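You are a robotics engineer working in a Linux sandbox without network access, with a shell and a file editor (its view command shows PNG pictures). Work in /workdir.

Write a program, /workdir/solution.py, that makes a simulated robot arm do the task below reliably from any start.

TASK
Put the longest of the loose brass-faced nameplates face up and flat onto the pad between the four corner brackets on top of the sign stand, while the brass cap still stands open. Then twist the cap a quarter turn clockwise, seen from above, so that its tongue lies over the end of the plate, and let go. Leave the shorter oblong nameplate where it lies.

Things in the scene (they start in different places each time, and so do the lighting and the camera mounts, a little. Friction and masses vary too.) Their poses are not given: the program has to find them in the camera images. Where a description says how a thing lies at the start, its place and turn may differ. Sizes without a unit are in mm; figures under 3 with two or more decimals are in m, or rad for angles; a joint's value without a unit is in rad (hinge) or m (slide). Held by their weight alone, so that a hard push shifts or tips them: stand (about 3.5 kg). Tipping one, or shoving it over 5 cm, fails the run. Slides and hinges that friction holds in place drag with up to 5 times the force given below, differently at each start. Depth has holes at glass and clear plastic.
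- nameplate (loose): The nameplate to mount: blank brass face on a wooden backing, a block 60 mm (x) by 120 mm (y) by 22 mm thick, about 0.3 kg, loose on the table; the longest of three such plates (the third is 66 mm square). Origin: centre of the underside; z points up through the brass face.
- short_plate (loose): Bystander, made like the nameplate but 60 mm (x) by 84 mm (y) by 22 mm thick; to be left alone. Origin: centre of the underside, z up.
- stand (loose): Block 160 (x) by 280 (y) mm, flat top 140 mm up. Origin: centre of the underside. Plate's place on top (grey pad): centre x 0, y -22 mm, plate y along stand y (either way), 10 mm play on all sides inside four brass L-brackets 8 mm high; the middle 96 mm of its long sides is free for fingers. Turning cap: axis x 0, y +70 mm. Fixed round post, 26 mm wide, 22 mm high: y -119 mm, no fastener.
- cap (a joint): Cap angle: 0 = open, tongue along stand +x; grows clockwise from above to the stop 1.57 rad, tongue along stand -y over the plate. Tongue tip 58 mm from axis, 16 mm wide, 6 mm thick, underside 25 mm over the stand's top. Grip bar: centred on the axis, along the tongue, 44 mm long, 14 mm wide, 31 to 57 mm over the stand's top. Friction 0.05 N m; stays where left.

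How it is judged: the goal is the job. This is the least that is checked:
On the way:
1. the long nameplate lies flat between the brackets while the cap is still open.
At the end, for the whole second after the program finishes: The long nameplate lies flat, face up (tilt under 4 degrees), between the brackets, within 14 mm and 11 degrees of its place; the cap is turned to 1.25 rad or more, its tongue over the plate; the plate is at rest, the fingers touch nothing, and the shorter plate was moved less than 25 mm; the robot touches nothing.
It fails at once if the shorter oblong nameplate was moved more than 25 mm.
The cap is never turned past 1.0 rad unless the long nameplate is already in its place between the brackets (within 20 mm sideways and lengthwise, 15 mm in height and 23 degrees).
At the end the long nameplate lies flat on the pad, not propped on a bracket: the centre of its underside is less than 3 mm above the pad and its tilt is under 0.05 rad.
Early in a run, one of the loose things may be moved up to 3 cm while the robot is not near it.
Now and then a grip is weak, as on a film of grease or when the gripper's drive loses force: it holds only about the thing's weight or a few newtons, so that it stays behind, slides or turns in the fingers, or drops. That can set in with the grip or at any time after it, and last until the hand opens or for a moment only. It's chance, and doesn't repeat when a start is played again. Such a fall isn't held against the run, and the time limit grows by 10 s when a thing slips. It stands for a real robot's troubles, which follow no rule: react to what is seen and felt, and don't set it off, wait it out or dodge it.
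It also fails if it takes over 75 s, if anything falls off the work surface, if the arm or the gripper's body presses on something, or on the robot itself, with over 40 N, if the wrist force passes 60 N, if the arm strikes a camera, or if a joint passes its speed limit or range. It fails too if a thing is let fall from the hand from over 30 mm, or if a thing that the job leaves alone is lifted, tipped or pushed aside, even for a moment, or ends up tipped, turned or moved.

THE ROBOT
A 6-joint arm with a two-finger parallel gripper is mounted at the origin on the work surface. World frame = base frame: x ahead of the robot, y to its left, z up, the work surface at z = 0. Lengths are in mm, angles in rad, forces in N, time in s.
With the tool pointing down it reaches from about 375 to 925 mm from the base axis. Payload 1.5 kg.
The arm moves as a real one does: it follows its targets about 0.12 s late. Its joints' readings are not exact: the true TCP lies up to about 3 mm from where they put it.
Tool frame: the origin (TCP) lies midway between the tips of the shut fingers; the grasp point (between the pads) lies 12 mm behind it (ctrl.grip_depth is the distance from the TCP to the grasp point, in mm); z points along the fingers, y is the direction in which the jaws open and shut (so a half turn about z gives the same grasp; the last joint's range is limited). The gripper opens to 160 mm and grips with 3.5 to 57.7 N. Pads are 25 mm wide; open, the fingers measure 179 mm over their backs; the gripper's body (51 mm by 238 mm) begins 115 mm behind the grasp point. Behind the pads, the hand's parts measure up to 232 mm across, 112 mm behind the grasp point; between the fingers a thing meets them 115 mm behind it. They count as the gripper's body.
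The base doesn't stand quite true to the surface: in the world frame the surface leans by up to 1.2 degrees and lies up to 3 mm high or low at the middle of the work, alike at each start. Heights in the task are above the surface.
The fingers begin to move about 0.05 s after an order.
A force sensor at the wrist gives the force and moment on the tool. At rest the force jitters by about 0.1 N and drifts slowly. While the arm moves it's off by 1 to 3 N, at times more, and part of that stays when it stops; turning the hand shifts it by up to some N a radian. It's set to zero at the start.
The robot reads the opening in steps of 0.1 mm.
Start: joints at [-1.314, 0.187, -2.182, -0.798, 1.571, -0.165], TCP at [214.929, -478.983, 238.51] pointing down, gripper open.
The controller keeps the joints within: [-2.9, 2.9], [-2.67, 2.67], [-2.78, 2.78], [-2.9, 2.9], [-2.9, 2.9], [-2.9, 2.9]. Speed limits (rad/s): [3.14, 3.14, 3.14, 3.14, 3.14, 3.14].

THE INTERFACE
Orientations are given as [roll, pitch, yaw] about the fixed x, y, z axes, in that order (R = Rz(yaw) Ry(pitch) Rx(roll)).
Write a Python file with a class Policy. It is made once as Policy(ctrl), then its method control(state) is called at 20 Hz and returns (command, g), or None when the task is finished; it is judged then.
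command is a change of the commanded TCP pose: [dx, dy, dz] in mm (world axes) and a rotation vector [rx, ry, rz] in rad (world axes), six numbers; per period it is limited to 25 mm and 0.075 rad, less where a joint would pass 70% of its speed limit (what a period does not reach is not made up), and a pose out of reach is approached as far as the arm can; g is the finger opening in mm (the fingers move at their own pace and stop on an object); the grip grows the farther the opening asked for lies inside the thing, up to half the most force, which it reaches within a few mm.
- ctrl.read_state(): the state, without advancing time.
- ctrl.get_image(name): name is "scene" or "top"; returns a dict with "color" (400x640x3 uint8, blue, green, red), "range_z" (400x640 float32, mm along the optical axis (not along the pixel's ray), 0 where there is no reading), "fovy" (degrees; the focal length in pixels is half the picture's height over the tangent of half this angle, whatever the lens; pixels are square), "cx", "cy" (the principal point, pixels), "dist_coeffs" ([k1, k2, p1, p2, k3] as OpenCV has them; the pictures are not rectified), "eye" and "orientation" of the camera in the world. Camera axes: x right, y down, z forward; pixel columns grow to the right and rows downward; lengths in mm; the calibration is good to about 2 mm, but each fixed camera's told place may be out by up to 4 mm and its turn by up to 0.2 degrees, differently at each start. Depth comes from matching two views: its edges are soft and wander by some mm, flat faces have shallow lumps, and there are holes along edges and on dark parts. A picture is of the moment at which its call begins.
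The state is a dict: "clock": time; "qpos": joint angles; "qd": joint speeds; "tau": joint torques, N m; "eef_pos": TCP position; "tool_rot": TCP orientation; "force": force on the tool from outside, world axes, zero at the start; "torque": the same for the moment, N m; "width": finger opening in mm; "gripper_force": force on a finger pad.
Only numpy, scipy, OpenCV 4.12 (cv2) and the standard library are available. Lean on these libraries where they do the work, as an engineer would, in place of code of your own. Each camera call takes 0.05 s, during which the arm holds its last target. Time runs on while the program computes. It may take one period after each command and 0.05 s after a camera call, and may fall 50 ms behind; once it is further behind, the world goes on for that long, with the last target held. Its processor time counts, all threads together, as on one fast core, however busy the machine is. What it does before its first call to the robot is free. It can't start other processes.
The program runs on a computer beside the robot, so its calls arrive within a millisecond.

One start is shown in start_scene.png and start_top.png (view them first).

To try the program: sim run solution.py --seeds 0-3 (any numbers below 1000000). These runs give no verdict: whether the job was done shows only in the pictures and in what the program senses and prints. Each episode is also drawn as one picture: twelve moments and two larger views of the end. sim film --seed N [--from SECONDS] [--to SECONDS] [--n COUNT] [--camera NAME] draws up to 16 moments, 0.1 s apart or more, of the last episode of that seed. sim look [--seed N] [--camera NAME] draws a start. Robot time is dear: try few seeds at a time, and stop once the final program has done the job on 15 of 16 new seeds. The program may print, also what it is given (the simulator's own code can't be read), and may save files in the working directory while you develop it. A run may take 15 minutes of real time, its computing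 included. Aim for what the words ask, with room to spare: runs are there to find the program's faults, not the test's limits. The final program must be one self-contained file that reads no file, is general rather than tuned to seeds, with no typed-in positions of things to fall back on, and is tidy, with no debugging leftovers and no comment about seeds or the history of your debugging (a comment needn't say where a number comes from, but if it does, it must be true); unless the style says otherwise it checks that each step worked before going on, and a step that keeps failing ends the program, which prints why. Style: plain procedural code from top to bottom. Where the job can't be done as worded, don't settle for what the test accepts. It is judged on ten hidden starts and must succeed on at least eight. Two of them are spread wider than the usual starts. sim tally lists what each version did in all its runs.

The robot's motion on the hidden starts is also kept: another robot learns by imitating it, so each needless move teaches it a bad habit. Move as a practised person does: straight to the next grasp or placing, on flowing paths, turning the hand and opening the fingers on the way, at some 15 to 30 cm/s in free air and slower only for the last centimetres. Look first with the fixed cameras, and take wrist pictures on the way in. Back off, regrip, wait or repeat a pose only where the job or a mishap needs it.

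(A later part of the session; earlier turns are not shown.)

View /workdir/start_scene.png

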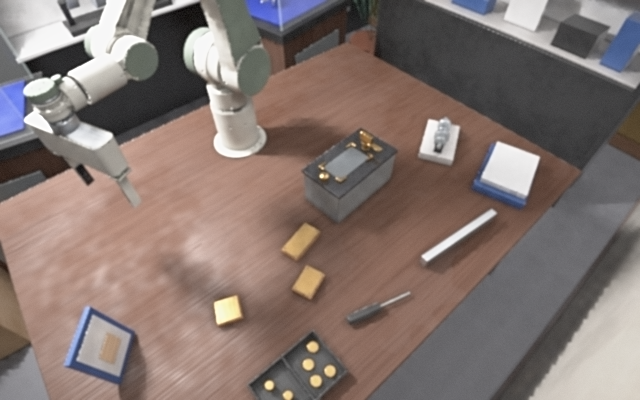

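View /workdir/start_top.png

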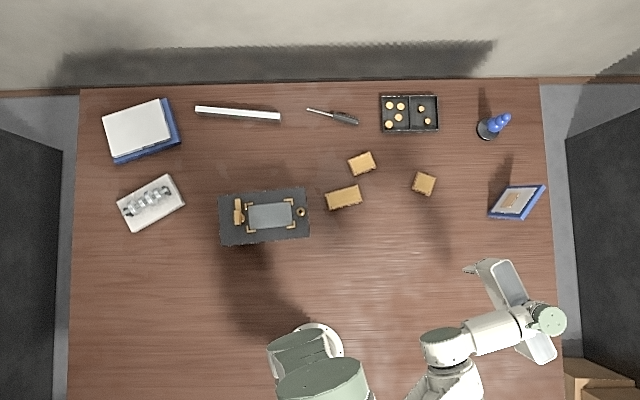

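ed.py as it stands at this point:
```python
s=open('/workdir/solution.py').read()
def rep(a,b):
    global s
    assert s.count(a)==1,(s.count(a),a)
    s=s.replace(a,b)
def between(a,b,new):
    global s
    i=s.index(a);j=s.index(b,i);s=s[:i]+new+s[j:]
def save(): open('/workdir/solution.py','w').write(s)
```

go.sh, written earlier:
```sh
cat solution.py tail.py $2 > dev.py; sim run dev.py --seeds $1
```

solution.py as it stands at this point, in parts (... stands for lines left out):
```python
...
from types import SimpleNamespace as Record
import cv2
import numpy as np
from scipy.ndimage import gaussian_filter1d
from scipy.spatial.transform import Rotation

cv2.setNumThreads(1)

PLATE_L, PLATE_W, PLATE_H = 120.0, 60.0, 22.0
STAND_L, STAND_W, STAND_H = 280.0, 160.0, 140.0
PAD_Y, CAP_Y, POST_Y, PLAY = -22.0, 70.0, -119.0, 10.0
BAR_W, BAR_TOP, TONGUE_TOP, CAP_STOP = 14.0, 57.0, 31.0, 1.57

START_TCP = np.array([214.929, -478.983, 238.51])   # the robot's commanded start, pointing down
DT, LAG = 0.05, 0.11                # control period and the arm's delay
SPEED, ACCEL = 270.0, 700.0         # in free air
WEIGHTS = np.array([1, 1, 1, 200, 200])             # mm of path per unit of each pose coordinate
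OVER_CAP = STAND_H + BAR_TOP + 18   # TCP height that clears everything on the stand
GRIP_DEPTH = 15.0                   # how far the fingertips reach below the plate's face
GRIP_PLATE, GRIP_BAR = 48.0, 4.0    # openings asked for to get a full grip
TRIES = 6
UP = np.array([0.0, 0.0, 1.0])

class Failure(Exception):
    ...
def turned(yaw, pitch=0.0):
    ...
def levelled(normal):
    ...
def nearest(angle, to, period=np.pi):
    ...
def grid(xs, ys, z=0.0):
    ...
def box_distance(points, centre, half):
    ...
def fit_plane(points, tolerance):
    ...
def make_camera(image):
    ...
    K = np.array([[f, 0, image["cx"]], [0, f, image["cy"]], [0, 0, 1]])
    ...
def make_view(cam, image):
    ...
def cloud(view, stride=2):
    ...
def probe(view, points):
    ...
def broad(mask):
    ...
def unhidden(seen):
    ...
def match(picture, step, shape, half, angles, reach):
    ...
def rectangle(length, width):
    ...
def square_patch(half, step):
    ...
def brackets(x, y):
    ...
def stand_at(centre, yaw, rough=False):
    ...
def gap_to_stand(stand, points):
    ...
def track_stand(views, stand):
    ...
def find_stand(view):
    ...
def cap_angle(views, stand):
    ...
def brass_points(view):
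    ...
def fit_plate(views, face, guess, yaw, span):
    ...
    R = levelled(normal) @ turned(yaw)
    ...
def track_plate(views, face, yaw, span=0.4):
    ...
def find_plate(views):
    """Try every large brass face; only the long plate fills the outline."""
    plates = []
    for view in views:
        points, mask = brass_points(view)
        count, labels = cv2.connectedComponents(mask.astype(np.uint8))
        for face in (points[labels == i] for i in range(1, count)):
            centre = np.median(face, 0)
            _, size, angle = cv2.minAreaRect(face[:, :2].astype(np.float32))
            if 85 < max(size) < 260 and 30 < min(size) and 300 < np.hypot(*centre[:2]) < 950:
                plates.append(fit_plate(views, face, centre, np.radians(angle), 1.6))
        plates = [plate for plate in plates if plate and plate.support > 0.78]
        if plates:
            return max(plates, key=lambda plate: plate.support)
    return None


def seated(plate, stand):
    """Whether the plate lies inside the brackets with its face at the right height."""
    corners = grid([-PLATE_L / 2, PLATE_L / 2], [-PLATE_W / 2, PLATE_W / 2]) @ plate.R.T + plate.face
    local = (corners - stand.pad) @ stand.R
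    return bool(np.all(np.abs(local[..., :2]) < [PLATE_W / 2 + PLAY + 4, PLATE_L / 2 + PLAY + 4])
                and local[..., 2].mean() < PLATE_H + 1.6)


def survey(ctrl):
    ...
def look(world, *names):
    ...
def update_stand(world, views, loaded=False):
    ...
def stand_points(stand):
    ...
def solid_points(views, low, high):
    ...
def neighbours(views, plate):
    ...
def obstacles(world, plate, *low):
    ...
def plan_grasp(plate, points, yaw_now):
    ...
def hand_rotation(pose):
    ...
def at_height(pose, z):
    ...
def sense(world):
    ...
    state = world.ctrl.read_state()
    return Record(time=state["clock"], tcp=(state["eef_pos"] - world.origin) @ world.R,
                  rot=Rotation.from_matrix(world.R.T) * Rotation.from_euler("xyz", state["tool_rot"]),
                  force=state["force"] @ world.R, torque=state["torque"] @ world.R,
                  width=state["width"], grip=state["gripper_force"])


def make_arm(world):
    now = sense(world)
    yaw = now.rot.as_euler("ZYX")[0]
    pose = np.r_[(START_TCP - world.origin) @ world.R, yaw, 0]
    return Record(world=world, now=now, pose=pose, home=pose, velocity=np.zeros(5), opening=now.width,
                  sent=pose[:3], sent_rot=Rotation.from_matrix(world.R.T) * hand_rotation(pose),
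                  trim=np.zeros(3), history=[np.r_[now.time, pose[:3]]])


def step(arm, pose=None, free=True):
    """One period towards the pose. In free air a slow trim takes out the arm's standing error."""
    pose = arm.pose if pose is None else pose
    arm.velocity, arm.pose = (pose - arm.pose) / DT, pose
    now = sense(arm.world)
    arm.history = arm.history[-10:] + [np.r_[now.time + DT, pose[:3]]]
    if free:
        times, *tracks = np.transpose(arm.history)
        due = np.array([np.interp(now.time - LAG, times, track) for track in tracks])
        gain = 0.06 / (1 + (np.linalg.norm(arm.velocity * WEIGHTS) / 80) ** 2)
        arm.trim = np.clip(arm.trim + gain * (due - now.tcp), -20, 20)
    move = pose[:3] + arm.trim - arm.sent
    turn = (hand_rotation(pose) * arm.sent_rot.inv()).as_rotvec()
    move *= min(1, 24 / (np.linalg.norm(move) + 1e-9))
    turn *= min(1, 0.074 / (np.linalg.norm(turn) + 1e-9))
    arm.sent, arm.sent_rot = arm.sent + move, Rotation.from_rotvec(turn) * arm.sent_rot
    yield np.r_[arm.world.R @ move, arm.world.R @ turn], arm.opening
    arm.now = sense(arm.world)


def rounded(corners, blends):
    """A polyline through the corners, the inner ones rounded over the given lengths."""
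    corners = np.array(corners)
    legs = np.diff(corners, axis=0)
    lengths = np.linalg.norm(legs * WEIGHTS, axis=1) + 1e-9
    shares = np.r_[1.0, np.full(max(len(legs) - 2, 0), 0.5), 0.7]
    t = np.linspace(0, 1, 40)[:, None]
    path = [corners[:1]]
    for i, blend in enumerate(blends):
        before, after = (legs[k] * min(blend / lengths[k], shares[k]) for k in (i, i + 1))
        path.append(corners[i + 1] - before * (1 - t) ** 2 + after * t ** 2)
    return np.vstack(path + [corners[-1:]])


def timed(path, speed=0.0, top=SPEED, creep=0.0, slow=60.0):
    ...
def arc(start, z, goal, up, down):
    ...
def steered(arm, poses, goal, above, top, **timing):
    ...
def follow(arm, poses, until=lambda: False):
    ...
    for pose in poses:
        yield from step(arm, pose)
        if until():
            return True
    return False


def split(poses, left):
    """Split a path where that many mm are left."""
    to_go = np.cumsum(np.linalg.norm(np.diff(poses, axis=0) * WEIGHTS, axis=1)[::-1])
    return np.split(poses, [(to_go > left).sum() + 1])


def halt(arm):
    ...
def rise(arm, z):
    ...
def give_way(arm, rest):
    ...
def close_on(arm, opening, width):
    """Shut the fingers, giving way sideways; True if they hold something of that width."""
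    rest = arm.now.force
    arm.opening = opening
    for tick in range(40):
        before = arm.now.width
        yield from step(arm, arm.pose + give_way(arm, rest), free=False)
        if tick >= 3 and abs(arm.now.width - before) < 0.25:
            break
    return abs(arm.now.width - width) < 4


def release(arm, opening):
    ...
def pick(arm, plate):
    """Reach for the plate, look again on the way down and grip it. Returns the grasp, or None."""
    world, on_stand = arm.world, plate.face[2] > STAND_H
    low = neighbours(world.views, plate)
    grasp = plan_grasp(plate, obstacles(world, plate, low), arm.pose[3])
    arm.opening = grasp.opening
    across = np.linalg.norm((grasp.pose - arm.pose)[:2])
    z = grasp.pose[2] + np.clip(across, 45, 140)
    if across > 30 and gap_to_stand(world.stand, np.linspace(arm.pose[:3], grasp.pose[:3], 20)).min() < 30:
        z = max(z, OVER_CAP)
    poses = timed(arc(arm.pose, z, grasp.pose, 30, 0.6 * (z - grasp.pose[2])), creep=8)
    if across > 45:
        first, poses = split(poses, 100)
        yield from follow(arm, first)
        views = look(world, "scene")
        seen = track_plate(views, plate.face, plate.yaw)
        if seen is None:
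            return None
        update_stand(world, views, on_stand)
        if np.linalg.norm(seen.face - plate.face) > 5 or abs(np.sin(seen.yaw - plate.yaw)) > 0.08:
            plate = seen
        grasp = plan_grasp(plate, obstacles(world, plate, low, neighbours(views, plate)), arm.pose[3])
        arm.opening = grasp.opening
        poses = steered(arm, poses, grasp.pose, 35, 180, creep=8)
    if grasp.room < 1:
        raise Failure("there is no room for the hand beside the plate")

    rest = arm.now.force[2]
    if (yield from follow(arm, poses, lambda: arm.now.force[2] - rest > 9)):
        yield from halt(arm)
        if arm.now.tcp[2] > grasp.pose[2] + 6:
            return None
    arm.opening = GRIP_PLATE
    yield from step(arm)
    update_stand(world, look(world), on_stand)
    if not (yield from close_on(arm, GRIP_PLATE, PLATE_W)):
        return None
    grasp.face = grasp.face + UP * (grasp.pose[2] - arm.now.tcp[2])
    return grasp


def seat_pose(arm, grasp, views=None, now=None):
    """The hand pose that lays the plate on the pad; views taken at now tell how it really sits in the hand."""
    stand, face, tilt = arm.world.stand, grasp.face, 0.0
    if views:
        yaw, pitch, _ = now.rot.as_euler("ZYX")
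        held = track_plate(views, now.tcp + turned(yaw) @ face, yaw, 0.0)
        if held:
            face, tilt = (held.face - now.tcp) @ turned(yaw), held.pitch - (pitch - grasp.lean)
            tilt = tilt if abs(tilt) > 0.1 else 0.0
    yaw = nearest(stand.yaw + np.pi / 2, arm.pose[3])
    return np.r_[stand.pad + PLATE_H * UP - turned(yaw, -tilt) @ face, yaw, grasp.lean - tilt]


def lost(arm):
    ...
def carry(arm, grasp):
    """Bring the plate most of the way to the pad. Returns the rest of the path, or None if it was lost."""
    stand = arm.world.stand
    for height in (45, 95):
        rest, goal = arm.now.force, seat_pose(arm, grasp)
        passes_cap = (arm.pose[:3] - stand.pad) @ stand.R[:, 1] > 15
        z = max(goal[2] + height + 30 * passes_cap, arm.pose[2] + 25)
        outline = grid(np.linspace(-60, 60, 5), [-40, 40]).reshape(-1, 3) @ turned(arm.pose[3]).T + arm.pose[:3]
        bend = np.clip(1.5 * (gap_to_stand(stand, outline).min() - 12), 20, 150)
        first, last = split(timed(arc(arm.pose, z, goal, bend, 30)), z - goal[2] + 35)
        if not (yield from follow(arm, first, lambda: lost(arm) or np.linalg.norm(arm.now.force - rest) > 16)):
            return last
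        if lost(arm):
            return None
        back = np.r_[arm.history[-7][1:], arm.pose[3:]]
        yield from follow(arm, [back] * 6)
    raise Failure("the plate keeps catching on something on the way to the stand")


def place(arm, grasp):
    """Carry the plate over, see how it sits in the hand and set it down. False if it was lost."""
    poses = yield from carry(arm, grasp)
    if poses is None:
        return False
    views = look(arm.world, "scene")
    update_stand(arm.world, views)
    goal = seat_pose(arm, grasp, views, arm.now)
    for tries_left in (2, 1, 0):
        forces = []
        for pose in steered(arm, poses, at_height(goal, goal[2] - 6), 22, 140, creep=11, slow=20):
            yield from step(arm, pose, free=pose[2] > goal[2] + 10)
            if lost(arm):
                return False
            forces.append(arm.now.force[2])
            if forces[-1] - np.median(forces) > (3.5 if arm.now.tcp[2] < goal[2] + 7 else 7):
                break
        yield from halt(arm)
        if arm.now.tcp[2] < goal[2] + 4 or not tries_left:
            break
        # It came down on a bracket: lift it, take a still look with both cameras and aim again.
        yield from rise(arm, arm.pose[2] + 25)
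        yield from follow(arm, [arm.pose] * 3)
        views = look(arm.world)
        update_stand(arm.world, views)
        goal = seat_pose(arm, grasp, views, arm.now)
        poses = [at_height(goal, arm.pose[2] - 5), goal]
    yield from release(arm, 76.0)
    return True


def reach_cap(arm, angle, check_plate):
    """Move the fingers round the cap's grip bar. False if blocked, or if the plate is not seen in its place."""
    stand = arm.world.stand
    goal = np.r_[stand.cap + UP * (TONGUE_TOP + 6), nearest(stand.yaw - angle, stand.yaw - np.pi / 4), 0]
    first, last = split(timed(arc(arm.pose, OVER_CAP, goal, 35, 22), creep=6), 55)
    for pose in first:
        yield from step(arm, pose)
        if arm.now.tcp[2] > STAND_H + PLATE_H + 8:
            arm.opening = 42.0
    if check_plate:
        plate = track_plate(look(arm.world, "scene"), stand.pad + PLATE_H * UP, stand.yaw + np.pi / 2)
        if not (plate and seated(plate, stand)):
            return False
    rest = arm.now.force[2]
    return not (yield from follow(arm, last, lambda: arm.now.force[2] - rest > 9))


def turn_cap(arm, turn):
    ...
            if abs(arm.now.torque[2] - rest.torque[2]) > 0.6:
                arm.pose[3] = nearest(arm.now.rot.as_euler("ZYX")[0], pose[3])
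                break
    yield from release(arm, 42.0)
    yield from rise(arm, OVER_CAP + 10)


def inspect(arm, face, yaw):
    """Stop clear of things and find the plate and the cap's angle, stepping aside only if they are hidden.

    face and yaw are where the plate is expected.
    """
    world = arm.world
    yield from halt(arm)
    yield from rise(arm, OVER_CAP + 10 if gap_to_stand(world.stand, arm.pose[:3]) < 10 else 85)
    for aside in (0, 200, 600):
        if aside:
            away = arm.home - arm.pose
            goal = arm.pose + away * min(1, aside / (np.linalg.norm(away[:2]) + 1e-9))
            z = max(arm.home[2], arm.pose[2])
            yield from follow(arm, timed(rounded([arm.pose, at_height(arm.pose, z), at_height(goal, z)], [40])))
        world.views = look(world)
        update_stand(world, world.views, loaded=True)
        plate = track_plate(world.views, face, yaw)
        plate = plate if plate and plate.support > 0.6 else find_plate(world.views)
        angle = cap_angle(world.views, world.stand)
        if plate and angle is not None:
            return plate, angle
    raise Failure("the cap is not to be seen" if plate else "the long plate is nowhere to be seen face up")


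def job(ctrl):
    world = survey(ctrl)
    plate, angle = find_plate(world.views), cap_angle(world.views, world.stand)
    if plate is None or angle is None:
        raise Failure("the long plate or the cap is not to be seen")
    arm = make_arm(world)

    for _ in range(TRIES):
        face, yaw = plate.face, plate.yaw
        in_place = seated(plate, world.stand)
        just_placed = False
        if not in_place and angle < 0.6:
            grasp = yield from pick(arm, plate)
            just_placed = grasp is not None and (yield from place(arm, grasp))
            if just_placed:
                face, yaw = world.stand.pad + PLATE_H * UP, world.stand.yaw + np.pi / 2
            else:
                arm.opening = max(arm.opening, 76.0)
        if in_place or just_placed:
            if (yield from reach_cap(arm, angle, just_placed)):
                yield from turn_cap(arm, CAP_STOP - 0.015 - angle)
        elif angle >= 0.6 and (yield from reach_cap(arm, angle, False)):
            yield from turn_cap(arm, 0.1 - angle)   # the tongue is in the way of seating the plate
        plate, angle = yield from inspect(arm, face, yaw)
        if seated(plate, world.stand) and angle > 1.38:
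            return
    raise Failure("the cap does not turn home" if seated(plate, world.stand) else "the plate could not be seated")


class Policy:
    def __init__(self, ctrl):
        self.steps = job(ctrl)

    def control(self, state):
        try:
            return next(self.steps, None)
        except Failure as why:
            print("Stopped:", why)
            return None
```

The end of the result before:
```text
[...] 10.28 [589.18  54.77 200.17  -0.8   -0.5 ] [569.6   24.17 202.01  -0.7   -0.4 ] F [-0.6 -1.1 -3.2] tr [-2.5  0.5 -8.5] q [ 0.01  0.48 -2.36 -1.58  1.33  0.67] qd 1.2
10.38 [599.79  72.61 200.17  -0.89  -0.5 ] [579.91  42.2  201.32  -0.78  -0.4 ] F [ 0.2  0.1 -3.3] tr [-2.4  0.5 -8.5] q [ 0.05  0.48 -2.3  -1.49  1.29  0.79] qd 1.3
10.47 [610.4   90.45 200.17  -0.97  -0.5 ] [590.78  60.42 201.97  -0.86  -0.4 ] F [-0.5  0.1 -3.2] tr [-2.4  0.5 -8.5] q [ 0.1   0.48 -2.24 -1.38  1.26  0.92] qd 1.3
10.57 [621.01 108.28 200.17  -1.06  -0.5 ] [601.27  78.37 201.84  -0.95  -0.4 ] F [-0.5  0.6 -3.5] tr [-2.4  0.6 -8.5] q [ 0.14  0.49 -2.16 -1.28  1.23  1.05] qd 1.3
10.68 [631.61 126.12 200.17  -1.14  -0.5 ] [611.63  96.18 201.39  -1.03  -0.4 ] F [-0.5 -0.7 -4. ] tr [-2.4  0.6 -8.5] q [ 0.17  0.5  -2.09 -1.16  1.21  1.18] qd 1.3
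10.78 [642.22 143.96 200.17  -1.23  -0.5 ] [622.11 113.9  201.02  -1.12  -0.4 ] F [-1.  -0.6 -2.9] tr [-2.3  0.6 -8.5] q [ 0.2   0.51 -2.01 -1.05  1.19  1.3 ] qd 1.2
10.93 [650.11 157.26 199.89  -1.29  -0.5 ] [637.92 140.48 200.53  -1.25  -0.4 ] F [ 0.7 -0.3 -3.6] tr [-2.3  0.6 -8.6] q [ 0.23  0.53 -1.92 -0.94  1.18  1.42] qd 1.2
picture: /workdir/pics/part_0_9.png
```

```bash
cd /workdir; python3 - <<'E'
from ed import *
rep("[1, 1, 1, 200, 200]","[1, 1, 1, 200, 450]")
between("def make_arm","def rounded",'''def make_arm(world):
    now = sense(world)
    pose = np.r_[(START_TCP - world.origin) @ world.R, now.rot.as_euler("ZYX")[0], 0]
    return Record(world=world, now=now, pose=pose, home=pose, velocity=np.zeros(5), opening=now.width,
                  sent=pose[:3], sent_rot=Rotation.from_matrix(world.R.T) * hand_rotation(pose),
                  trim=np.zeros(3), trim_rot=np.zeros(3), history=[np.r_[now.time, pose]])


def step(arm, pose=None, free=True):
    """One period towards the pose. In free air a slow trim takes out the arm's standing error."""
    pose = arm.pose if pose is None else pose
    arm.velocity, arm.pose = (pose - arm.pose) / DT, pose
    now = sense(arm.world)
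    arm.history = arm.history[-10:] + [np.r_[now.time + DT, pose]]
    if free:
        times, *tracks = np.transpose(arm.history)
        due = np.array([np.interp(now.time - LAG, times, track) for track in tracks])
        gain = 0.06 / (1 + (np.linalg.norm(arm.velocity * WEIGHTS) / 80) ** 2)
        arm.trim += gain * (due[:3] - now.tcp)
        arm.trim_rot += gain * (hand_rotation(due) * now.rot.inv()).as_rotvec()
    move = pose[:3] + arm.trim - arm.sent
    turn = (Rotation.from_rotvec(arm.trim_rot) * hand_rotation(pose) * arm.sent_rot.inv()).as_rotvec()
    move *= min(1, 24 / (np.linalg.norm(move) + 1e-9))
    turn *= min(1, 0.074 / (np.linalg.norm(turn) + 1e-9))
    arm.sent, arm.sent_rot = arm.sent + move, Rotation.from_rotvec(turn) * arm.sent_rot
    yield np.r_[arm.world.R @ move, arm.world.R @ turn], arm.opening
    arm.now = sense(arm.world)


''')
rep("def split(",'''def wait(arm, periods):
    yield from follow(arm, [arm.pose] * periods)


def blocked(arm, rest):
    """Whether the hand has run into something since the force was rest."""
    push = arm.now.force - rest
    return push[2] > 9 or np.linalg.norm(push) > 16


def split(''')
rep("yield from follow(arm, [arm.pose] * 3)","yield from wait(arm, 3)")
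rep('''    rest = arm.now.force[2]
    if (yield from follow(arm, poses, lambda: arm.now.force[2] - rest > 9)):''','''    rest = arm.now.force
    if (yield from follow(arm, poses, lambda: blocked(arm, rest))):''')
rep('''    rest = arm.now.force[2]
    return not (yield from follow(arm, last, lambda: arm.now.force[2] - rest > 9))''','''    rest = arm.now.force
    return not (yield from follow(arm, last, lambda: blocked(arm, rest)))''')
rep("lost(arm) or np.linalg.norm(arm.now.force - rest) > 16","lost(arm) or blocked(arm, rest)")
rep('''        back = np.r_[arm.history[-7][1:], arm.pose[3:]]
        yield from follow(arm, [back] * 6)
''','''        here = np.r_[arm.now.tcp, arm.pose[3:]]
        yield from follow(arm, timed(np.array([here, here - np.r_[0.1 * arm.velocity[:2], 0, 0, 0]])))
        yield from wait(arm, 3)
''')
rep("    if across > 45:\n","    if np.linalg.norm((grasp.pose - arm.pose)[:3]) > 120:\n")
rep("plate.support > 0.78","plate.support > 0.84")
rep('''        plate = track_plate(world.views, face, yaw)
        plate = plate if plate and plate.support > 0.6 else find_plate(world.views)
''','''        plate = expected and track_plate(world.views, expected.face, expected.yaw)
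        plate = plate if plate and plate.support > 0.42 else find_plate(world.views)
''')
rep("def inspect(arm, face, yaw):","def inspect(arm, expected=None):")
rep('''stepping aside only if they are hidden.

    face and yaw are where the plate is expected.
    """''','''stepping aside only if they are hidden."""''')
rep("    yield from halt(arm)\n    yield from rise(arm, OVER_CAP + 10 if","    yield from halt(arm)\n    yield from rise(arm, OVER_CAP + 10 if")
rep('''def seated(''','''def on_pad(stand):
    """Where the plate belongs."""
    return Record(face=stand.pad + PLATE_H * UP, yaw=stand.yaw + np.pi / 2)


def seated(''')
rep('''stand.pad + PLATE_H * UP, stand.yaw + np.pi / 2)
        if not''','''on_pad(stand).face, on_pad(stand).yaw)
        if not''')
rep('''    yaw = nearest(stand.yaw + np.pi / 2, arm.pose[3])
    return np.r_[stand.pad + PLATE_H * UP - turned''','''    yaw = nearest(on_pad(stand).yaw, arm.pose[3])
    return np.r_[on_pad(stand).face - turned''')
between("def job","class Policy",'''def job(ctrl):
    """Each pass does what is still to do and then checks it; without a mishap one pass is all."""
    world = survey(ctrl)
    plate, angle = find_plate(world.views), cap_angle(world.views, world.stand)
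    arm = make_arm(world)
    if plate is None or angle is None:
        plate, angle = yield from inspect(arm)

    for _ in range(TRIES):
        if seated(plate, world.stand):
            if (yield from reach_cap(arm, angle)):
                yield from turn_cap(arm, CAP_SHUT - angle)
        elif angle > 0.6:
            # The tongue is in the plate's way: open the cap first.
            if (yield from reach_cap(arm, angle)):
                yield from turn_cap(arm, 0.1 - angle)
        else:
            grasp = yield from pick(arm, plate)
            if grasp and (yield from place(arm, grasp)):
                plate = on_pad(world.stand)
                if (yield from reach_cap(arm, angle, check_plate=True)):
                    yield from turn_cap(arm, CAP_SHUT - angle)
            else:
                # Missed or dropped: open the hand and let the plate come to rest.
                arm.opening = max(arm.opening, 76.0)
                yield from halt(arm)
                yield from rise(arm, max(arm.pose[2] + 15, 85))
                yield from wait(arm, 3)
        plate, angle = yield from inspect(arm, plate)
        if seated(plate, world.stand) and angle > 1.38:
            return
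    raise Failure("the cap does not turn home" if seated(plate, world.stand) else "the plate could not be seated")


''')
rep("def reach_cap(arm, angle, check_plate):","def reach_cap(arm, angle, check_plate=False):")
rep("BAR_W, BAR_TOP, TONGUE_TOP, CAP_STOP = 14.0, 57.0, 31.0, 1.57","BAR_W, BAR_TOP, TONGUE_TOP = 14.0, 57.0, 31.0\nCAP_SHUT = 1.555                    # just short of the stop")
rep("    yield from rise(arm, OVER_CAP + 10 if gap_to_stand(world.stand, arm.pose[:3]) < 10 else 85)\n",
"    if gap_to_stand(world.stand, arm.pose[:3]) < 10:\n        yield from rise(arm, OVER_CAP + 10)\n")
save()
E
python3 -c "
import solution as S,numpy as np
p=np.array([1,2,3,0,0.]);print(S.timed(S.rounded([p,p,p],[40])), S.timed(np.array([p,p])))"
L='((a.now.tcp-a.world.stand.top)@a.world.stand.R)[1]'
(cat fault.py; echo "COND = lambda a: a.now.tcp[2] > 150 and $L > -110") > f3.py; (cat fault.py; echo "COND = lambda a: a.now.tcp[2] > 150 and $L > -215") > f4.py
bash go.sh 20-21 f3.py | grep -v -e track_stand -e close_on; bash go.sh 22-23 f4.py | grep -v -e track_stand -e close_on
```

```text
[[1. 2. 3. 0. 0.]] [[1. 2. 3. 0. 0.]]
seed 20: ran (17.76 s, 0.16 s of it while the program computed)
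  peaks (forces smoothed over 0.04 s; joint_speed as a share of its limit): {'wrist_N': 9.74, 'joint_speed': 0.44}
  printed:
     0.21 find_plate [ 628.16 -272.75   21.96] [-1.26 -0.02  0.99]
     0.21 cap_angle 0.000
     0.21 > pick
     0.21 plan_grasp [ 628.16 -272.75    6.96   -1.26    0.  ] [ 0.  0. 15.] open 88.000 room 225.744
     2.31 track_plate [ 629.61 -273.19   22.94] [-1.25 -0.    0.78]
     2.31 plan_grasp [ 628.16 -272.75    6.96   -1.26    0.  ] [ 0.  0. 15.] open 88.000 room 225.744
     3.36 < pick ok [ 629.8  -273.74    9.28] F [0.27 1.19 1.58] w 59.664
     3.36 > place
     5.31 FAULT [564.26  26.67 197.8 ]
     5.41 track_plate [564.76  36.29 204.34] [-1.49 -0.11  0.7 ] rel [ 17.01 -73.65  64.34] 0.061
     5.46 < place False [557.31  64.27 198.73] F [-0.55  4.38  0.88] w 60.681
     6.06 > inspect
     6.51 track_plate None
     6.51 find_plate None
     6.51 cap_angle 0.000
     7.81 track_plate None
     7.81 find_plate [549.1   97.34 165.36] [1.59 0.06 0.95] rel [  2.24 -12.37  25.36] 0.009
     7.81 cap_angle 0.020
     7.81 < inspect ok [451.78 -84.08 241.12] F [-0.36 -0.43  0.07] w 76.049
     7.81 > pick
     7.81 plan_grasp [549.1   97.34 150.36  -1.55   0.  ] [ 0.  0. 15.] open 88.000 room 22.333
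     9.16 track_plate [551.47  94.83 164.62] [1.6  0.07 0.99] rel [  4.58 -14.92  24.62] 0.019
     9.16 plan_grasp [549.1   97.34 150.36  -1.55   0.  ] [ 0.  0. 15.] open 88.000 room 22.333
    10.21 < pick ok [549.4   97.6  150.53] F [ 0.68  0.58 -1.31] w 59.777
    10.21 > place
    10.46 track_plate [551.29  93.46 166.58] [-1.55 -0.03  0.73] rel [  4.38 -16.29  26.58] 0.010
    11.51 < place True [542.44 113.31 148.54] F [0.21 0.21 0.03] w 64.184
    11.51 > reach_cap
    13.16 track_plate [547.06 111.35 160.62] [ 1.59 -0.01  1.  ] rel [ 0.42  1.67 20.62] -0.000
    13.66 < reach_cap True [544.51 201.05 180.79] F [-0.68 -0.56 -0.75] w 42.036
    13.66 > turn_cap
    16.21 < turn_cap None [545.6  203.75 221.57] F [0.75 0.24 0.98] w 42.036
    16.21 > inspect
    16.36 track_plate [544.54 114.17 161.57] [ 1.61 -0.01  0.96] rel [-2.06  4.52 21.57] 0.020
    16.36 cap_angle 1.520
    16.36 < inspect ok [545.64 203.92 225.24] F [0.55 0.4  1.57] w 42.036
    16.36 END
    16.46 track_plate [544.36 113.88 161.41] [ 1.6  -0.02  0.98] rel [-2.25  4.24 21.41] 0.010
    logs/40726_2149.pkl
seed 21: ran (18.42 s, 0.12 s of it while the program computed)
  peaks (forces smoothed over 0.04 s; joint_speed as a share of its limit): {'wrist_N': 9.59, 'joint_speed': 0.43}
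  printed:
     0.16 find_plate [ 522.98 -481.27   21.36] [ 1.03 -0.01  1.  ]
     0.16 cap_angle 0.080
     0.16 > pick
     0.16 plan_grasp [ 522.98 -481.27    6.36   -2.11    0.  ] [ 0.  0. 15.] open 88.000 room 137.800
     1.91 track_plate [ 523.25 -484.21   22.1 ] [1.04 0.02 0.84]
     1.91 plan_grasp [ 522.98 -481.27    6.36   -2.11    0.  ] [ 0.  0. 15.] open 88.000 room 137.800
     2.96 < pick ok [ 524.17 -482.9     8.73] F [-0.03 -0.07 -0.04] w 59.664
     2.96 > place
     5.96 FAULT [541.09 113.3  198.77]
     6.06 track_plate [543.49 120.61 213.47] [-1.85  0.03  0.68] rel [ -2.75 -77.94  73.47] -0.031
     6.11 < place False [543.59 152.29 200.32] F [-0.23  5.13  1.07] w 60.794
     6.71 > inspect
     7.11 track_plate None
     7.11 find_plate None
     7.11 cap_angle 0.060
     8.36 track_plate None
     8.36 find_plate [554.11 177.56 165.84] [1.31 0.06 0.99] rel [ -6.26 -20.12  25.84] -0.019
     8.36 cap_angle 0.060
     8.36 < inspect ok [455.98  -3.17 241.23] F [ 0.04 -0.79 -0.13] w 76.049
     8.36 > pick
     8.36 plan_grasp [554.11 177.56 150.84  -1.83   0.  ] [ 0.  0. 15.] open 88.000 room 14.250
     9.71 track_plate [554.95 177.86 165.2 ] [1.3  0.09 0.99] rel [ -5.52 -19.62  25.2 ] -0.028
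     9.71 plan_grasp [554.11 177.56 150.84  -1.83   0.  ] [ 0.  0. 15.] open 88.000 room 14.250
    10.76 < pick ok [554.59 177.7  151.11] F [ 0.84  0.05 -0.14] w 59.664
    10.76 > place
    11.06 track_plate [552.1  172.74 170.06] [-1.82 -0.07  0.66] rel [ -7.04 -25.28  30.06] -0.007
    12.11 < place True [562.74 199.69 147.72] F [-0.38 -0.34  0.02] w 64.071
    12.11 > reach_cap
    13.76 track_plate [567.63 198.64 161.41] [1.34 0.01 1.  ] rel [ 1.74  3.61 21.41] 0.010
    14.26 < reach_cap True [586.25 284.01 179.72] F [-0.39  0.66 -0.61] w 42.036
    14.26 > turn_cap
    16.81 < turn_cap None [586.84 281.74 222.14] F [-0.03 -0.13  1.56] w 42.036
    16.81 > inspect
    16.96 track_plate [568.36 199.81 162.01] [ 1.32 -0.02  0.97] rel [ 2.17  4.92 22.01] -0.010
    16.96 cap_angle 1.520
    16.96 < inspect ok [586.88 281.7  225.68] F [0.14 0.03 1.69] w 42.036
    16.96 END
    17.06 track_plate [567.81 200.41 162.29] [ 1.32 -0.01  0.98] rel [ 1.49  5.37 22.29] -0.010
    logs/40676_2236.pkl
seed 20 drawn, picture: /workdir/pics/film_25_20.png
seed 21 drawn, picture: /workdir/pics/film_25_21.png
2 run
seed 22: ran (18.81 s, 0.06 s of it while the program computed)
  peaks (forces smoothed over 0.04 s; joint_speed as a share of its limit): {'wrist_N': 15.99, 'joint_speed': 0.43}
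  printed:
     0.16 find_plate [575.18 -96.47  21.49] [1.91 0.   0.99]
     0.16 cap_angle 0.160
     0.16 > pick
     0.16 plan_grasp [575.18 -96.47   6.49  -1.23   0.  ] [ 0.  0. 15.] open 88.000 room 39.733
     2.46 track_plate [575.   -92.81  21.87] [ 1.9  -0.02  0.87]
     2.46 plan_grasp [575.18 -96.47   6.49  -1.23   0.  ] [ 0.  0. 15.] open 88.000 room 39.733
     3.51 < pick ok [576.54 -96.83   8.05] F [-0.55  1.07  1.3 ] w 59.664
     3.51 > place
     4.71 FAULT [576.83 -70.21 194.91]
     4.81 < place False [579.08 -46.43 194.64] F [-0.76 -0.02 -0.23] w 60.568
     5.56 > inspect
     6.01 track_plate [ 619.32 -133.99   20.91] [1.88 0.   0.77]
     6.01 cap_angle 0.180
     6.01 < inspect ok [585.56  18.21 218.98] F [0.09 0.24 0.4 ] w 76.049
     6.01 > pick
     6.01 plan_grasp [ 619.32 -133.99    5.91   -1.26    0.  ] [ 0.  0. 15.] open 88.000 room 64.194
     7.11 track_plate [ 618.9  -130.3    21.44] [1.9  0.01 0.79]
     7.11 plan_grasp [ 619.32 -133.99    5.91   -1.26    0.  ] [ 0.  0. 15.] open 88.000 room 63.798
     8.16 < pick ok [ 620.81 -134.59    7.37] F [-0.64 -0.47  1.36] w 60.455
     8.16 > place
     9.81 track_plate [592.95  96.99 207.59] [-1.33 -0.02  0.27] rel [ -4.54 -21.62  67.59] 0.139
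    11.01 track_plate [600.64  68.54 200.29] [-1.53 -0.2   0.62] rel [  0.33 -50.69  60.29] -0.060
    12.71 < place True [596.37 125.51 147.21] F [-0.55  0.22 -0.13] w 64.184
    12.71 > reach_cap
    14.31 track_plate [596.74 120.81 161.4 ] [1.7  0.02 0.94] rel [ 1.56  1.72 21.4 ] 0.030
    14.81 < reach_cap True [585.84 210.14 181.05] F [-0.26 -0.09 -0.72] w 42.036
    14.81 > turn_cap
    17.26 < turn_cap None [589.9  212.96 221.24] F [0.02 0.14 1.62] w 42.036
    17.26 > inspect
    17.41 track_plate [596.25 123.23 161.56] [1.67 0.   0.62] rel [ 1.31  4.17 21.56] 0.000
    17.41 cap_angle 1.440
    17.41 < inspect ok [589.96 213.1  224.9 ] F [-0.11  0.08  1.86] w 42.036
    17.41 END
    17.51 track_plate [596.42 123.25 161.13] [1.67 0.   0.63] rel [ 1.48  4.17 21.13] 0.000
    logs/38065_4966.pkl
seed 23: stopped at 40.43 s: the program stopped with an error, or used up its computing time (40.43 s, 0.12 s of it while the program computed)
  peaks (forces smoothed over 0.04 s; joint_speed as a share of its limit): {'wrist_N': 49.8, 'joint_speed': 0.39}
  printed:
    Traceback (most recent call last):
      File "/workdir/dev.py", line 863, in control
        r = super().control(st)
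      File "/workdir/dev.py", line 856, in control
        pickle.dump(LOG, open(nm, 'wb'))
        ~~~~~~~~~~~^^^^^^^^^^^^^^^^^^^^^
    OSError: [Errno 27] File too large
     0.17 find_plate [ 516.06 -276.71   21.38] [1.8  0.03 0.98]
     0.17 cap_angle 0.200
     0.17 > pick
     0.17 plan_grasp [ 516.06 -276.71    6.38   -1.34    0.  ] [ 0.  0. 15.] open 88.000 room 32.541
     1.92 track_plate [ 519.72 -276.86   22.05] [ 1.79 -0.    0.89]
     1.92 plan_grasp [ 516.06 -276.71    6.38   -1.34    0.  ] [ 0.  0. 15.] open 88.000 room 32.541
     2.97 < pick ok [ 517.53 -277.51    8.06] F [0.21 0.38 0.6 ] w 59.664
     2.97 > place
     3.27 < place False [ 515.61 -277.22   19.6 ] F [-0.14  0.33 -1.24] w 52.545
     4.07 > inspect
     4.22 track_plate [ 515.58 -277.54   21.33] [1.83 0.02 0.94]
     4.22 cap_angle 0.200
     4.22 < inspect ok [ 515.68 -277.16   85.47] F [-0.42  0.41 -0.09] w 76.049
     4.22 > pick
     4.22 plan_grasp [ 515.58 -277.54    6.33   -1.31    0.  ] [ 0.  0. 15.] open 88.000 room 28.243
     5.32 < pick ok [ 516.33 -278.57    7.57] F [-0.31 -0.07  0.76] w 59.777
     5.32 > place
     7.22 FAULT [454.07   6.07 194.98]
     7.32 < place False [448.81  31.69 195.11] F [-0.62 -0.71 -1.07] w 60.568
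     8.07 > inspect
     8.52 track_plate None
     8.52 find_plate [ 458.86 -117.92   21.68] [1.53 0.   0.89]
     8.52 cap_angle 0.180
     8.52 < inspect ok [436.11  93.24 218.71] F [-0.11 -0.43  0.55] w 76.049
     8.52 > pick
     8.52 plan_grasp [ 458.86 -117.92    6.68   -1.61    0.  ] [ 0.  0. 15.] open 88.000 room 59.145
     9.82 track_plate [ 460.93 -123.57   22.02] [ 1.59 -0.01  0.87]
     9.82 plan_grasp [ 460.93 -123.57    7.02   -1.55    0.  ] [ 0.  0. 15.] open 88.000 room 50.642
    10.87 < pick ok [ 461.51 -123.94    7.62] F [ 0.04 -0.48 -1.67] w 60.342
    10.87 > place
    12.67 track_plate [423.06 122.77 206.81] [-1.67  0.01  0.59] rel [ 28.99 -80.94  66.81] 0.133
    13.92 < place True [412.54 217.94 146.55] F [-0.89 -0.91 -0.22] w 64.749
    13.92 > reach_cap
    15.47 track_plate None
    15.47 < reach_cap False [429.79 284.05 215.3 ] F [-1.2   0.85  0.69] w 42.036
    15.47 > inspect
    16.02 track_plate None
    16.07 find_plate [455.73 -40.82  20.98] [1.8  0.   0.88]
    16.07 cap_angle 0.320
    16.07 < inspect ok [432.49 295.37 219.46] F [-1.18  0.58 -0.4 ] w 42.036
    16.07 > pick
    16.07 plan_grasp [455.73 -40.82   5.98  -1.35   0.  ] [ 0.  0. 15.] open 88.000 room 84.069
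    18.02 track_plate [456.04 -40.76  21.7 ] [ 1.78 -0.    0.98]
    18.02 plan_grasp [455.73 -40.82   5.98  -1.35   0.  ] [ 0.  0. 15.] open 88.000 room 73.617
    19.07 < pick ok [456.63 -40.77   6.45] F [ 0.35 -0.5  -0.63] w 59.777
    19.07 > place
    20.82 track_plate [425.76 132.96 207.26] [-1.68  0.01  0.62] rel [ 26.84 -64.3   67.26] 0.115
    22.02 track_plate [411.4  205.61 210.28] [-1.77  0.03  0.61] rel [-3.58  3.23 70.28] 0.031
    23.12 track_plate [414.43 200.41 210.02] [-1.78 -0.    0.6 ] rel [ 0.54 -1.15 70.02] 0.020
    23.68 < place True [415.01 203.02 161.41] F [-1.14 -0.5  -0.65] w 64.297
    23.68 > reach_cap
    25.02 track_plate None
    25.02 < reach_cap False [430.27 273.96 215.05] F [ 0.27 -0.01  0.27] w 42.036
    25.02 > inspect
    25.62 track_plate None
    25.62 find_plate [419.54 202.05 183.77] [ 1.36 -0.    0.91] rel [ 5.15  1.6  43.77] 0.021
    25.62 cap_angle 0.200
    25.62 < inspect ok [433.47 289.7  219.24] F [-0.82  0.23 -1.11] w 42.036
    25.62 > pick
    25.62 plan_grasp [419.54 202.05 168.77  -1.78   0.  ] [ 0.  0. 15.] open 88.000 room 35.411
    27.82 < pick ok [419.87 202.21 169.23] F [-0.22 -0.19 -0.79] w 59.777
    27.82 > place
    27.93 track_plate [426.1  201.64 183.23] [-1.79 -0.01  0.61] rel [11.64  2.68 43.23] 0.011
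    29.23 track_plate [410.67 201.47 209.53] [-1.78  0.02  0.61] rel [-3.36 -0.97 69.53] 0.019
    30.32 track_plate [413.23 201.96 209.6 ] [-1.8  -0.    0.62] rel [-0.97  0.08 69.6 ] 0.001
    30.88 < place True [413.18 201.64 162.24] F [-1.42 -0.89 -1.11] w 64.297
    30.88 > reach_cap
    32.33 track_plate None
    32.33 < reach_cap False [430.45 274.74 214.97] F [-0.19  0.63 -0.15] w 42.036
    32.33 > inspect
    32.88 track_plate None
    32.88 find_plate [416.85 200.88 184.  ] [ 1.33 -0.    0.95] rel [ 2.79 -0.16 44.  ] -0.017
    32.88 cap_angle 0.200
    32.88 < inspect ok [432.84 287.75 219.22] F [-1.13  0.37 -0.55] w 42.036
    32.88 > pick
    32.88 plan_grasp [416.85 200.88 169.    -1.82   0.  ] [ 0.  0. 15.] open 88.000 room 37.009
    35.17 < pick ok [417.05 201.01 169.51] F [-0.06 -0.31 -0.51] w 59.777
    35.17 > place
    35.27 track_plate [423.18 198.2  182.9 ] [-1.81  0.01  0.62] rel [ 9.57 -1.33 42.9 ] -0.007
    36.58 track_plate [410.07 201.7  209.05] [-1.81  0.02  0.61] rel [-3.99 -0.88 69.05] -0.011
    37.73 track_plate [412.57 201.08 208.99] [-1.78  0.    0.61] rel [-1.42 -0.92 68.99] 0.021
    38.27 < place True [414.   203.86 160.28] F [-1.18 -0.58 -0.53] w 64.297
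    38.27 > reach_cap
    39.73 track_plate None
    39.73 < reach_cap False [430.07 275.17 214.89] F [-0.16  1.12 -0.67] w 42.036
    39.73 > inspect
    40.33 track_plate None
    40.33 find_plate [418.63 202.87 183.57] [ 1.33 -0.    0.91] rel [ 4.08  2.19 43.57] -0.016
    40.33 cap_angle 0.180
    40.33 < inspect ok [432.99 289.43 219.13] F [-1.11  0.8  -0.76] w 42.036
    Stopped: the plate could not be seated
    40.33 END
    40.42 track_plate None
    logs/39801_3371.pkl
seed 22 drawn, picture: /workdir/pics/film_27_22.png
seed 23 drawn, picture: /workdir/pics/film_27_23.png
2 run
```

```bash
cd /workdir; rm logs/39801_3371.pkl; sim film --seed 22 --from 4.6 --to 12.5 --n 16; sim film --seed 23 --from 7.1 --to 15.5 --n 16
```

View /workdir/pics/film_27_22.png

View /workdir/pics/film_27_23.png

```text
picture: /workdir/pics/part_1_22.png
picture: /workdir/pics/part_2_23.png
```

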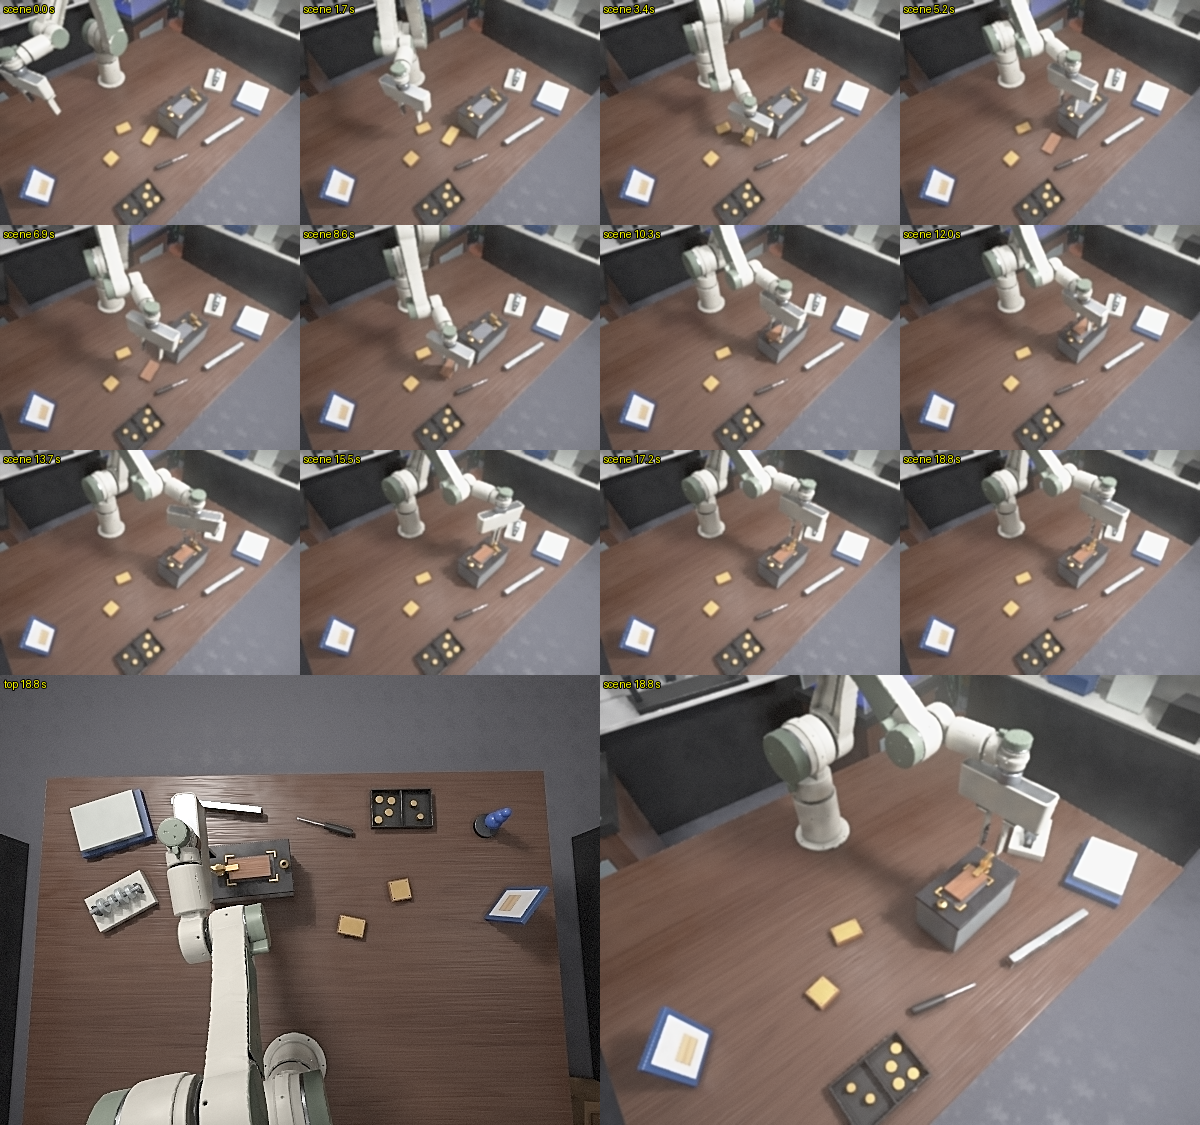

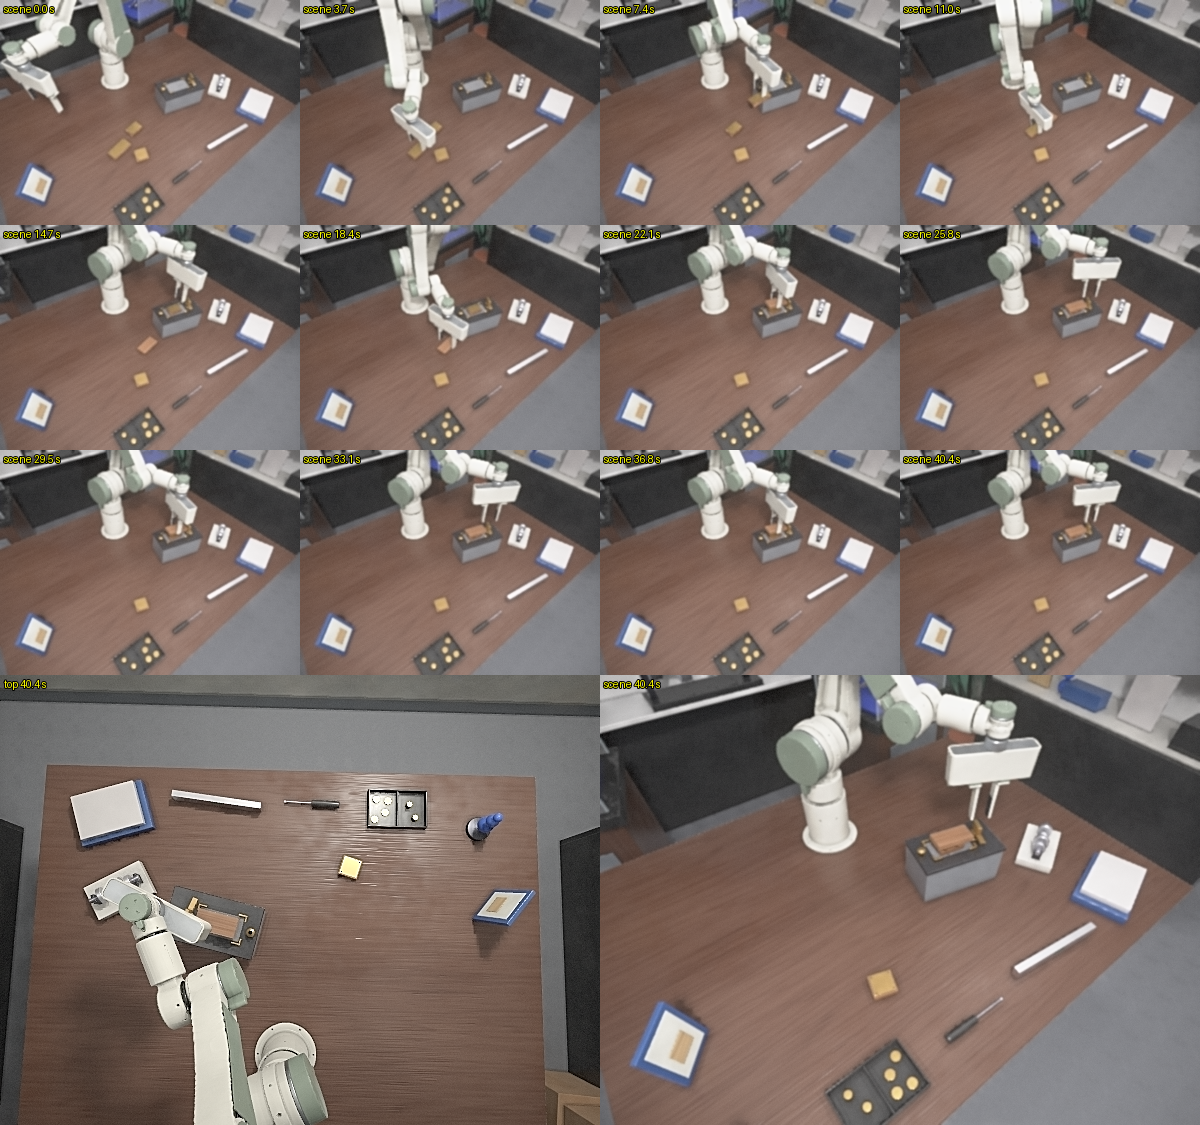

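```bash
cd /workdir; cat > col.py <<'E'
import glob,inhand,pickle,numpy as np,cv2,solution as S
np.set_printoptions(precision=2,suppress=True)
def stat(im,v,c,yaw):
    P=S.grid(np.arange(-25,26,5.),np.arange(-20,21,5.))@S.turned(yaw).T+c
    pix=(P-v.cam.eye)@(v.cam.R@v.cam.K.T);uv=(pix[...,:2]/pix[...,2:]).astype(np.float32)
    col=cv2.remap(cv2.remap(im['color'],*v.cam.maps,1),uv,None,1);k=abs(S.probe(v,P).gap)<6
    if k.sum()<10: return
    b,g,r=np.median(col[k],0);return (int(b),int(g),int(r),round((g-b)/(r-b+1e-3),2))
for fn in sorted(glob.glob('logs/*')):
    L,w=inhand.load(fn);p=S.find_plate(w.views)
    print(fn,[stat(L['images'][i][2],w.views[i],p.face,p.yaw) for i in(0,1)],[stat(im,S.make_view(w.cams[n],im),w.stand.pad+[0,-15,22],1.57) for t,n,im in L['images'][-2:]])
E
python3 col.py | sed 's/np.float64//g'
```

```text
logs/37318_4730.pkl [(149, 211, 245, (0.65)), (94, 140, 169, (0.61))] [(119, 172, 202, (0.64)), (106, 148, 176, (0.6))]
logs/37596_3903.pkl [(133, 189, 229, (0.58)), (194, 244, 248, (0.93))] [(116, 167, 204, (0.58)), (166, 230, 246, (0.8))]
logs/37662_5186.pkl [(147, 211, 249, (0.63)), (155, 223, 244, (0.76))] [(121, 178, 212, (0.63)), (93, 138, 167, (0.61))]
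logs/38065_4966.pkl [(153, 216, 255, (0.62)), (150, 219, 241, (0.76))] [(112, 133, 170, (0.36)), (134, 162, 213, (0.35))]
logs/38403_4021.pkl [(129, 188, 223, (0.63)), (245, 247, 247, (1.0))] [(97, 144, 174, (0.61)), (247, 247, 247, (0.0))]
logs/38483_2648.pkl [(128, 186, 217, (0.65)), (159, 228, 246, (0.79))] [(115, 168, 197, (0.65)), (232, 248, 248, (1.0))]
logs/38565_2113.pkl [(118, 171, 207, (0.6)), (159, 228, 246, (0.79))] [(123, 175, 210, (0.6)), (159, 223, 245, (0.74))]
logs/39089_4871.pkl [(149, 213, 248, (0.65)), (217, 247, 248, (0.97))] [(140, 200, 233, (0.65)), (247, 248, 248, (1.0))]
logs/39891_3806.pkl [(114, 166, 197, (0.63)), (117, 174, 210, (0.61))] [(123, 177, 210, (0.62)), (103, 153, 184, (0.61))]
logs/40676_2236.pkl [(134, 194, 231, (0.62)), (107, 159, 196, (0.58))] [(133, 184, 218, (0.6)), (113, 166, 202, (0.6))]
logs/40689_2892.pkl [(126, 184, 216, (0.64)), (140, 207, 233, (0.72))] [(116, 171, 202, (0.64)), (102, 151, 180, (0.63))]
logs/40726_2149.pkl [(124, 176, 215, (0.57)), (154, 220, 244, (0.73))] [(120, 171, 209, (0.57)), (118, 173, 213, (0.58))]
logs/41289_5298.pkl [(137, 195, 229, (0.63)), (189, 244, 248, (0.93))] [(110, 157, 185, (0.63)), (122, 175, 208, (0.62))]
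```

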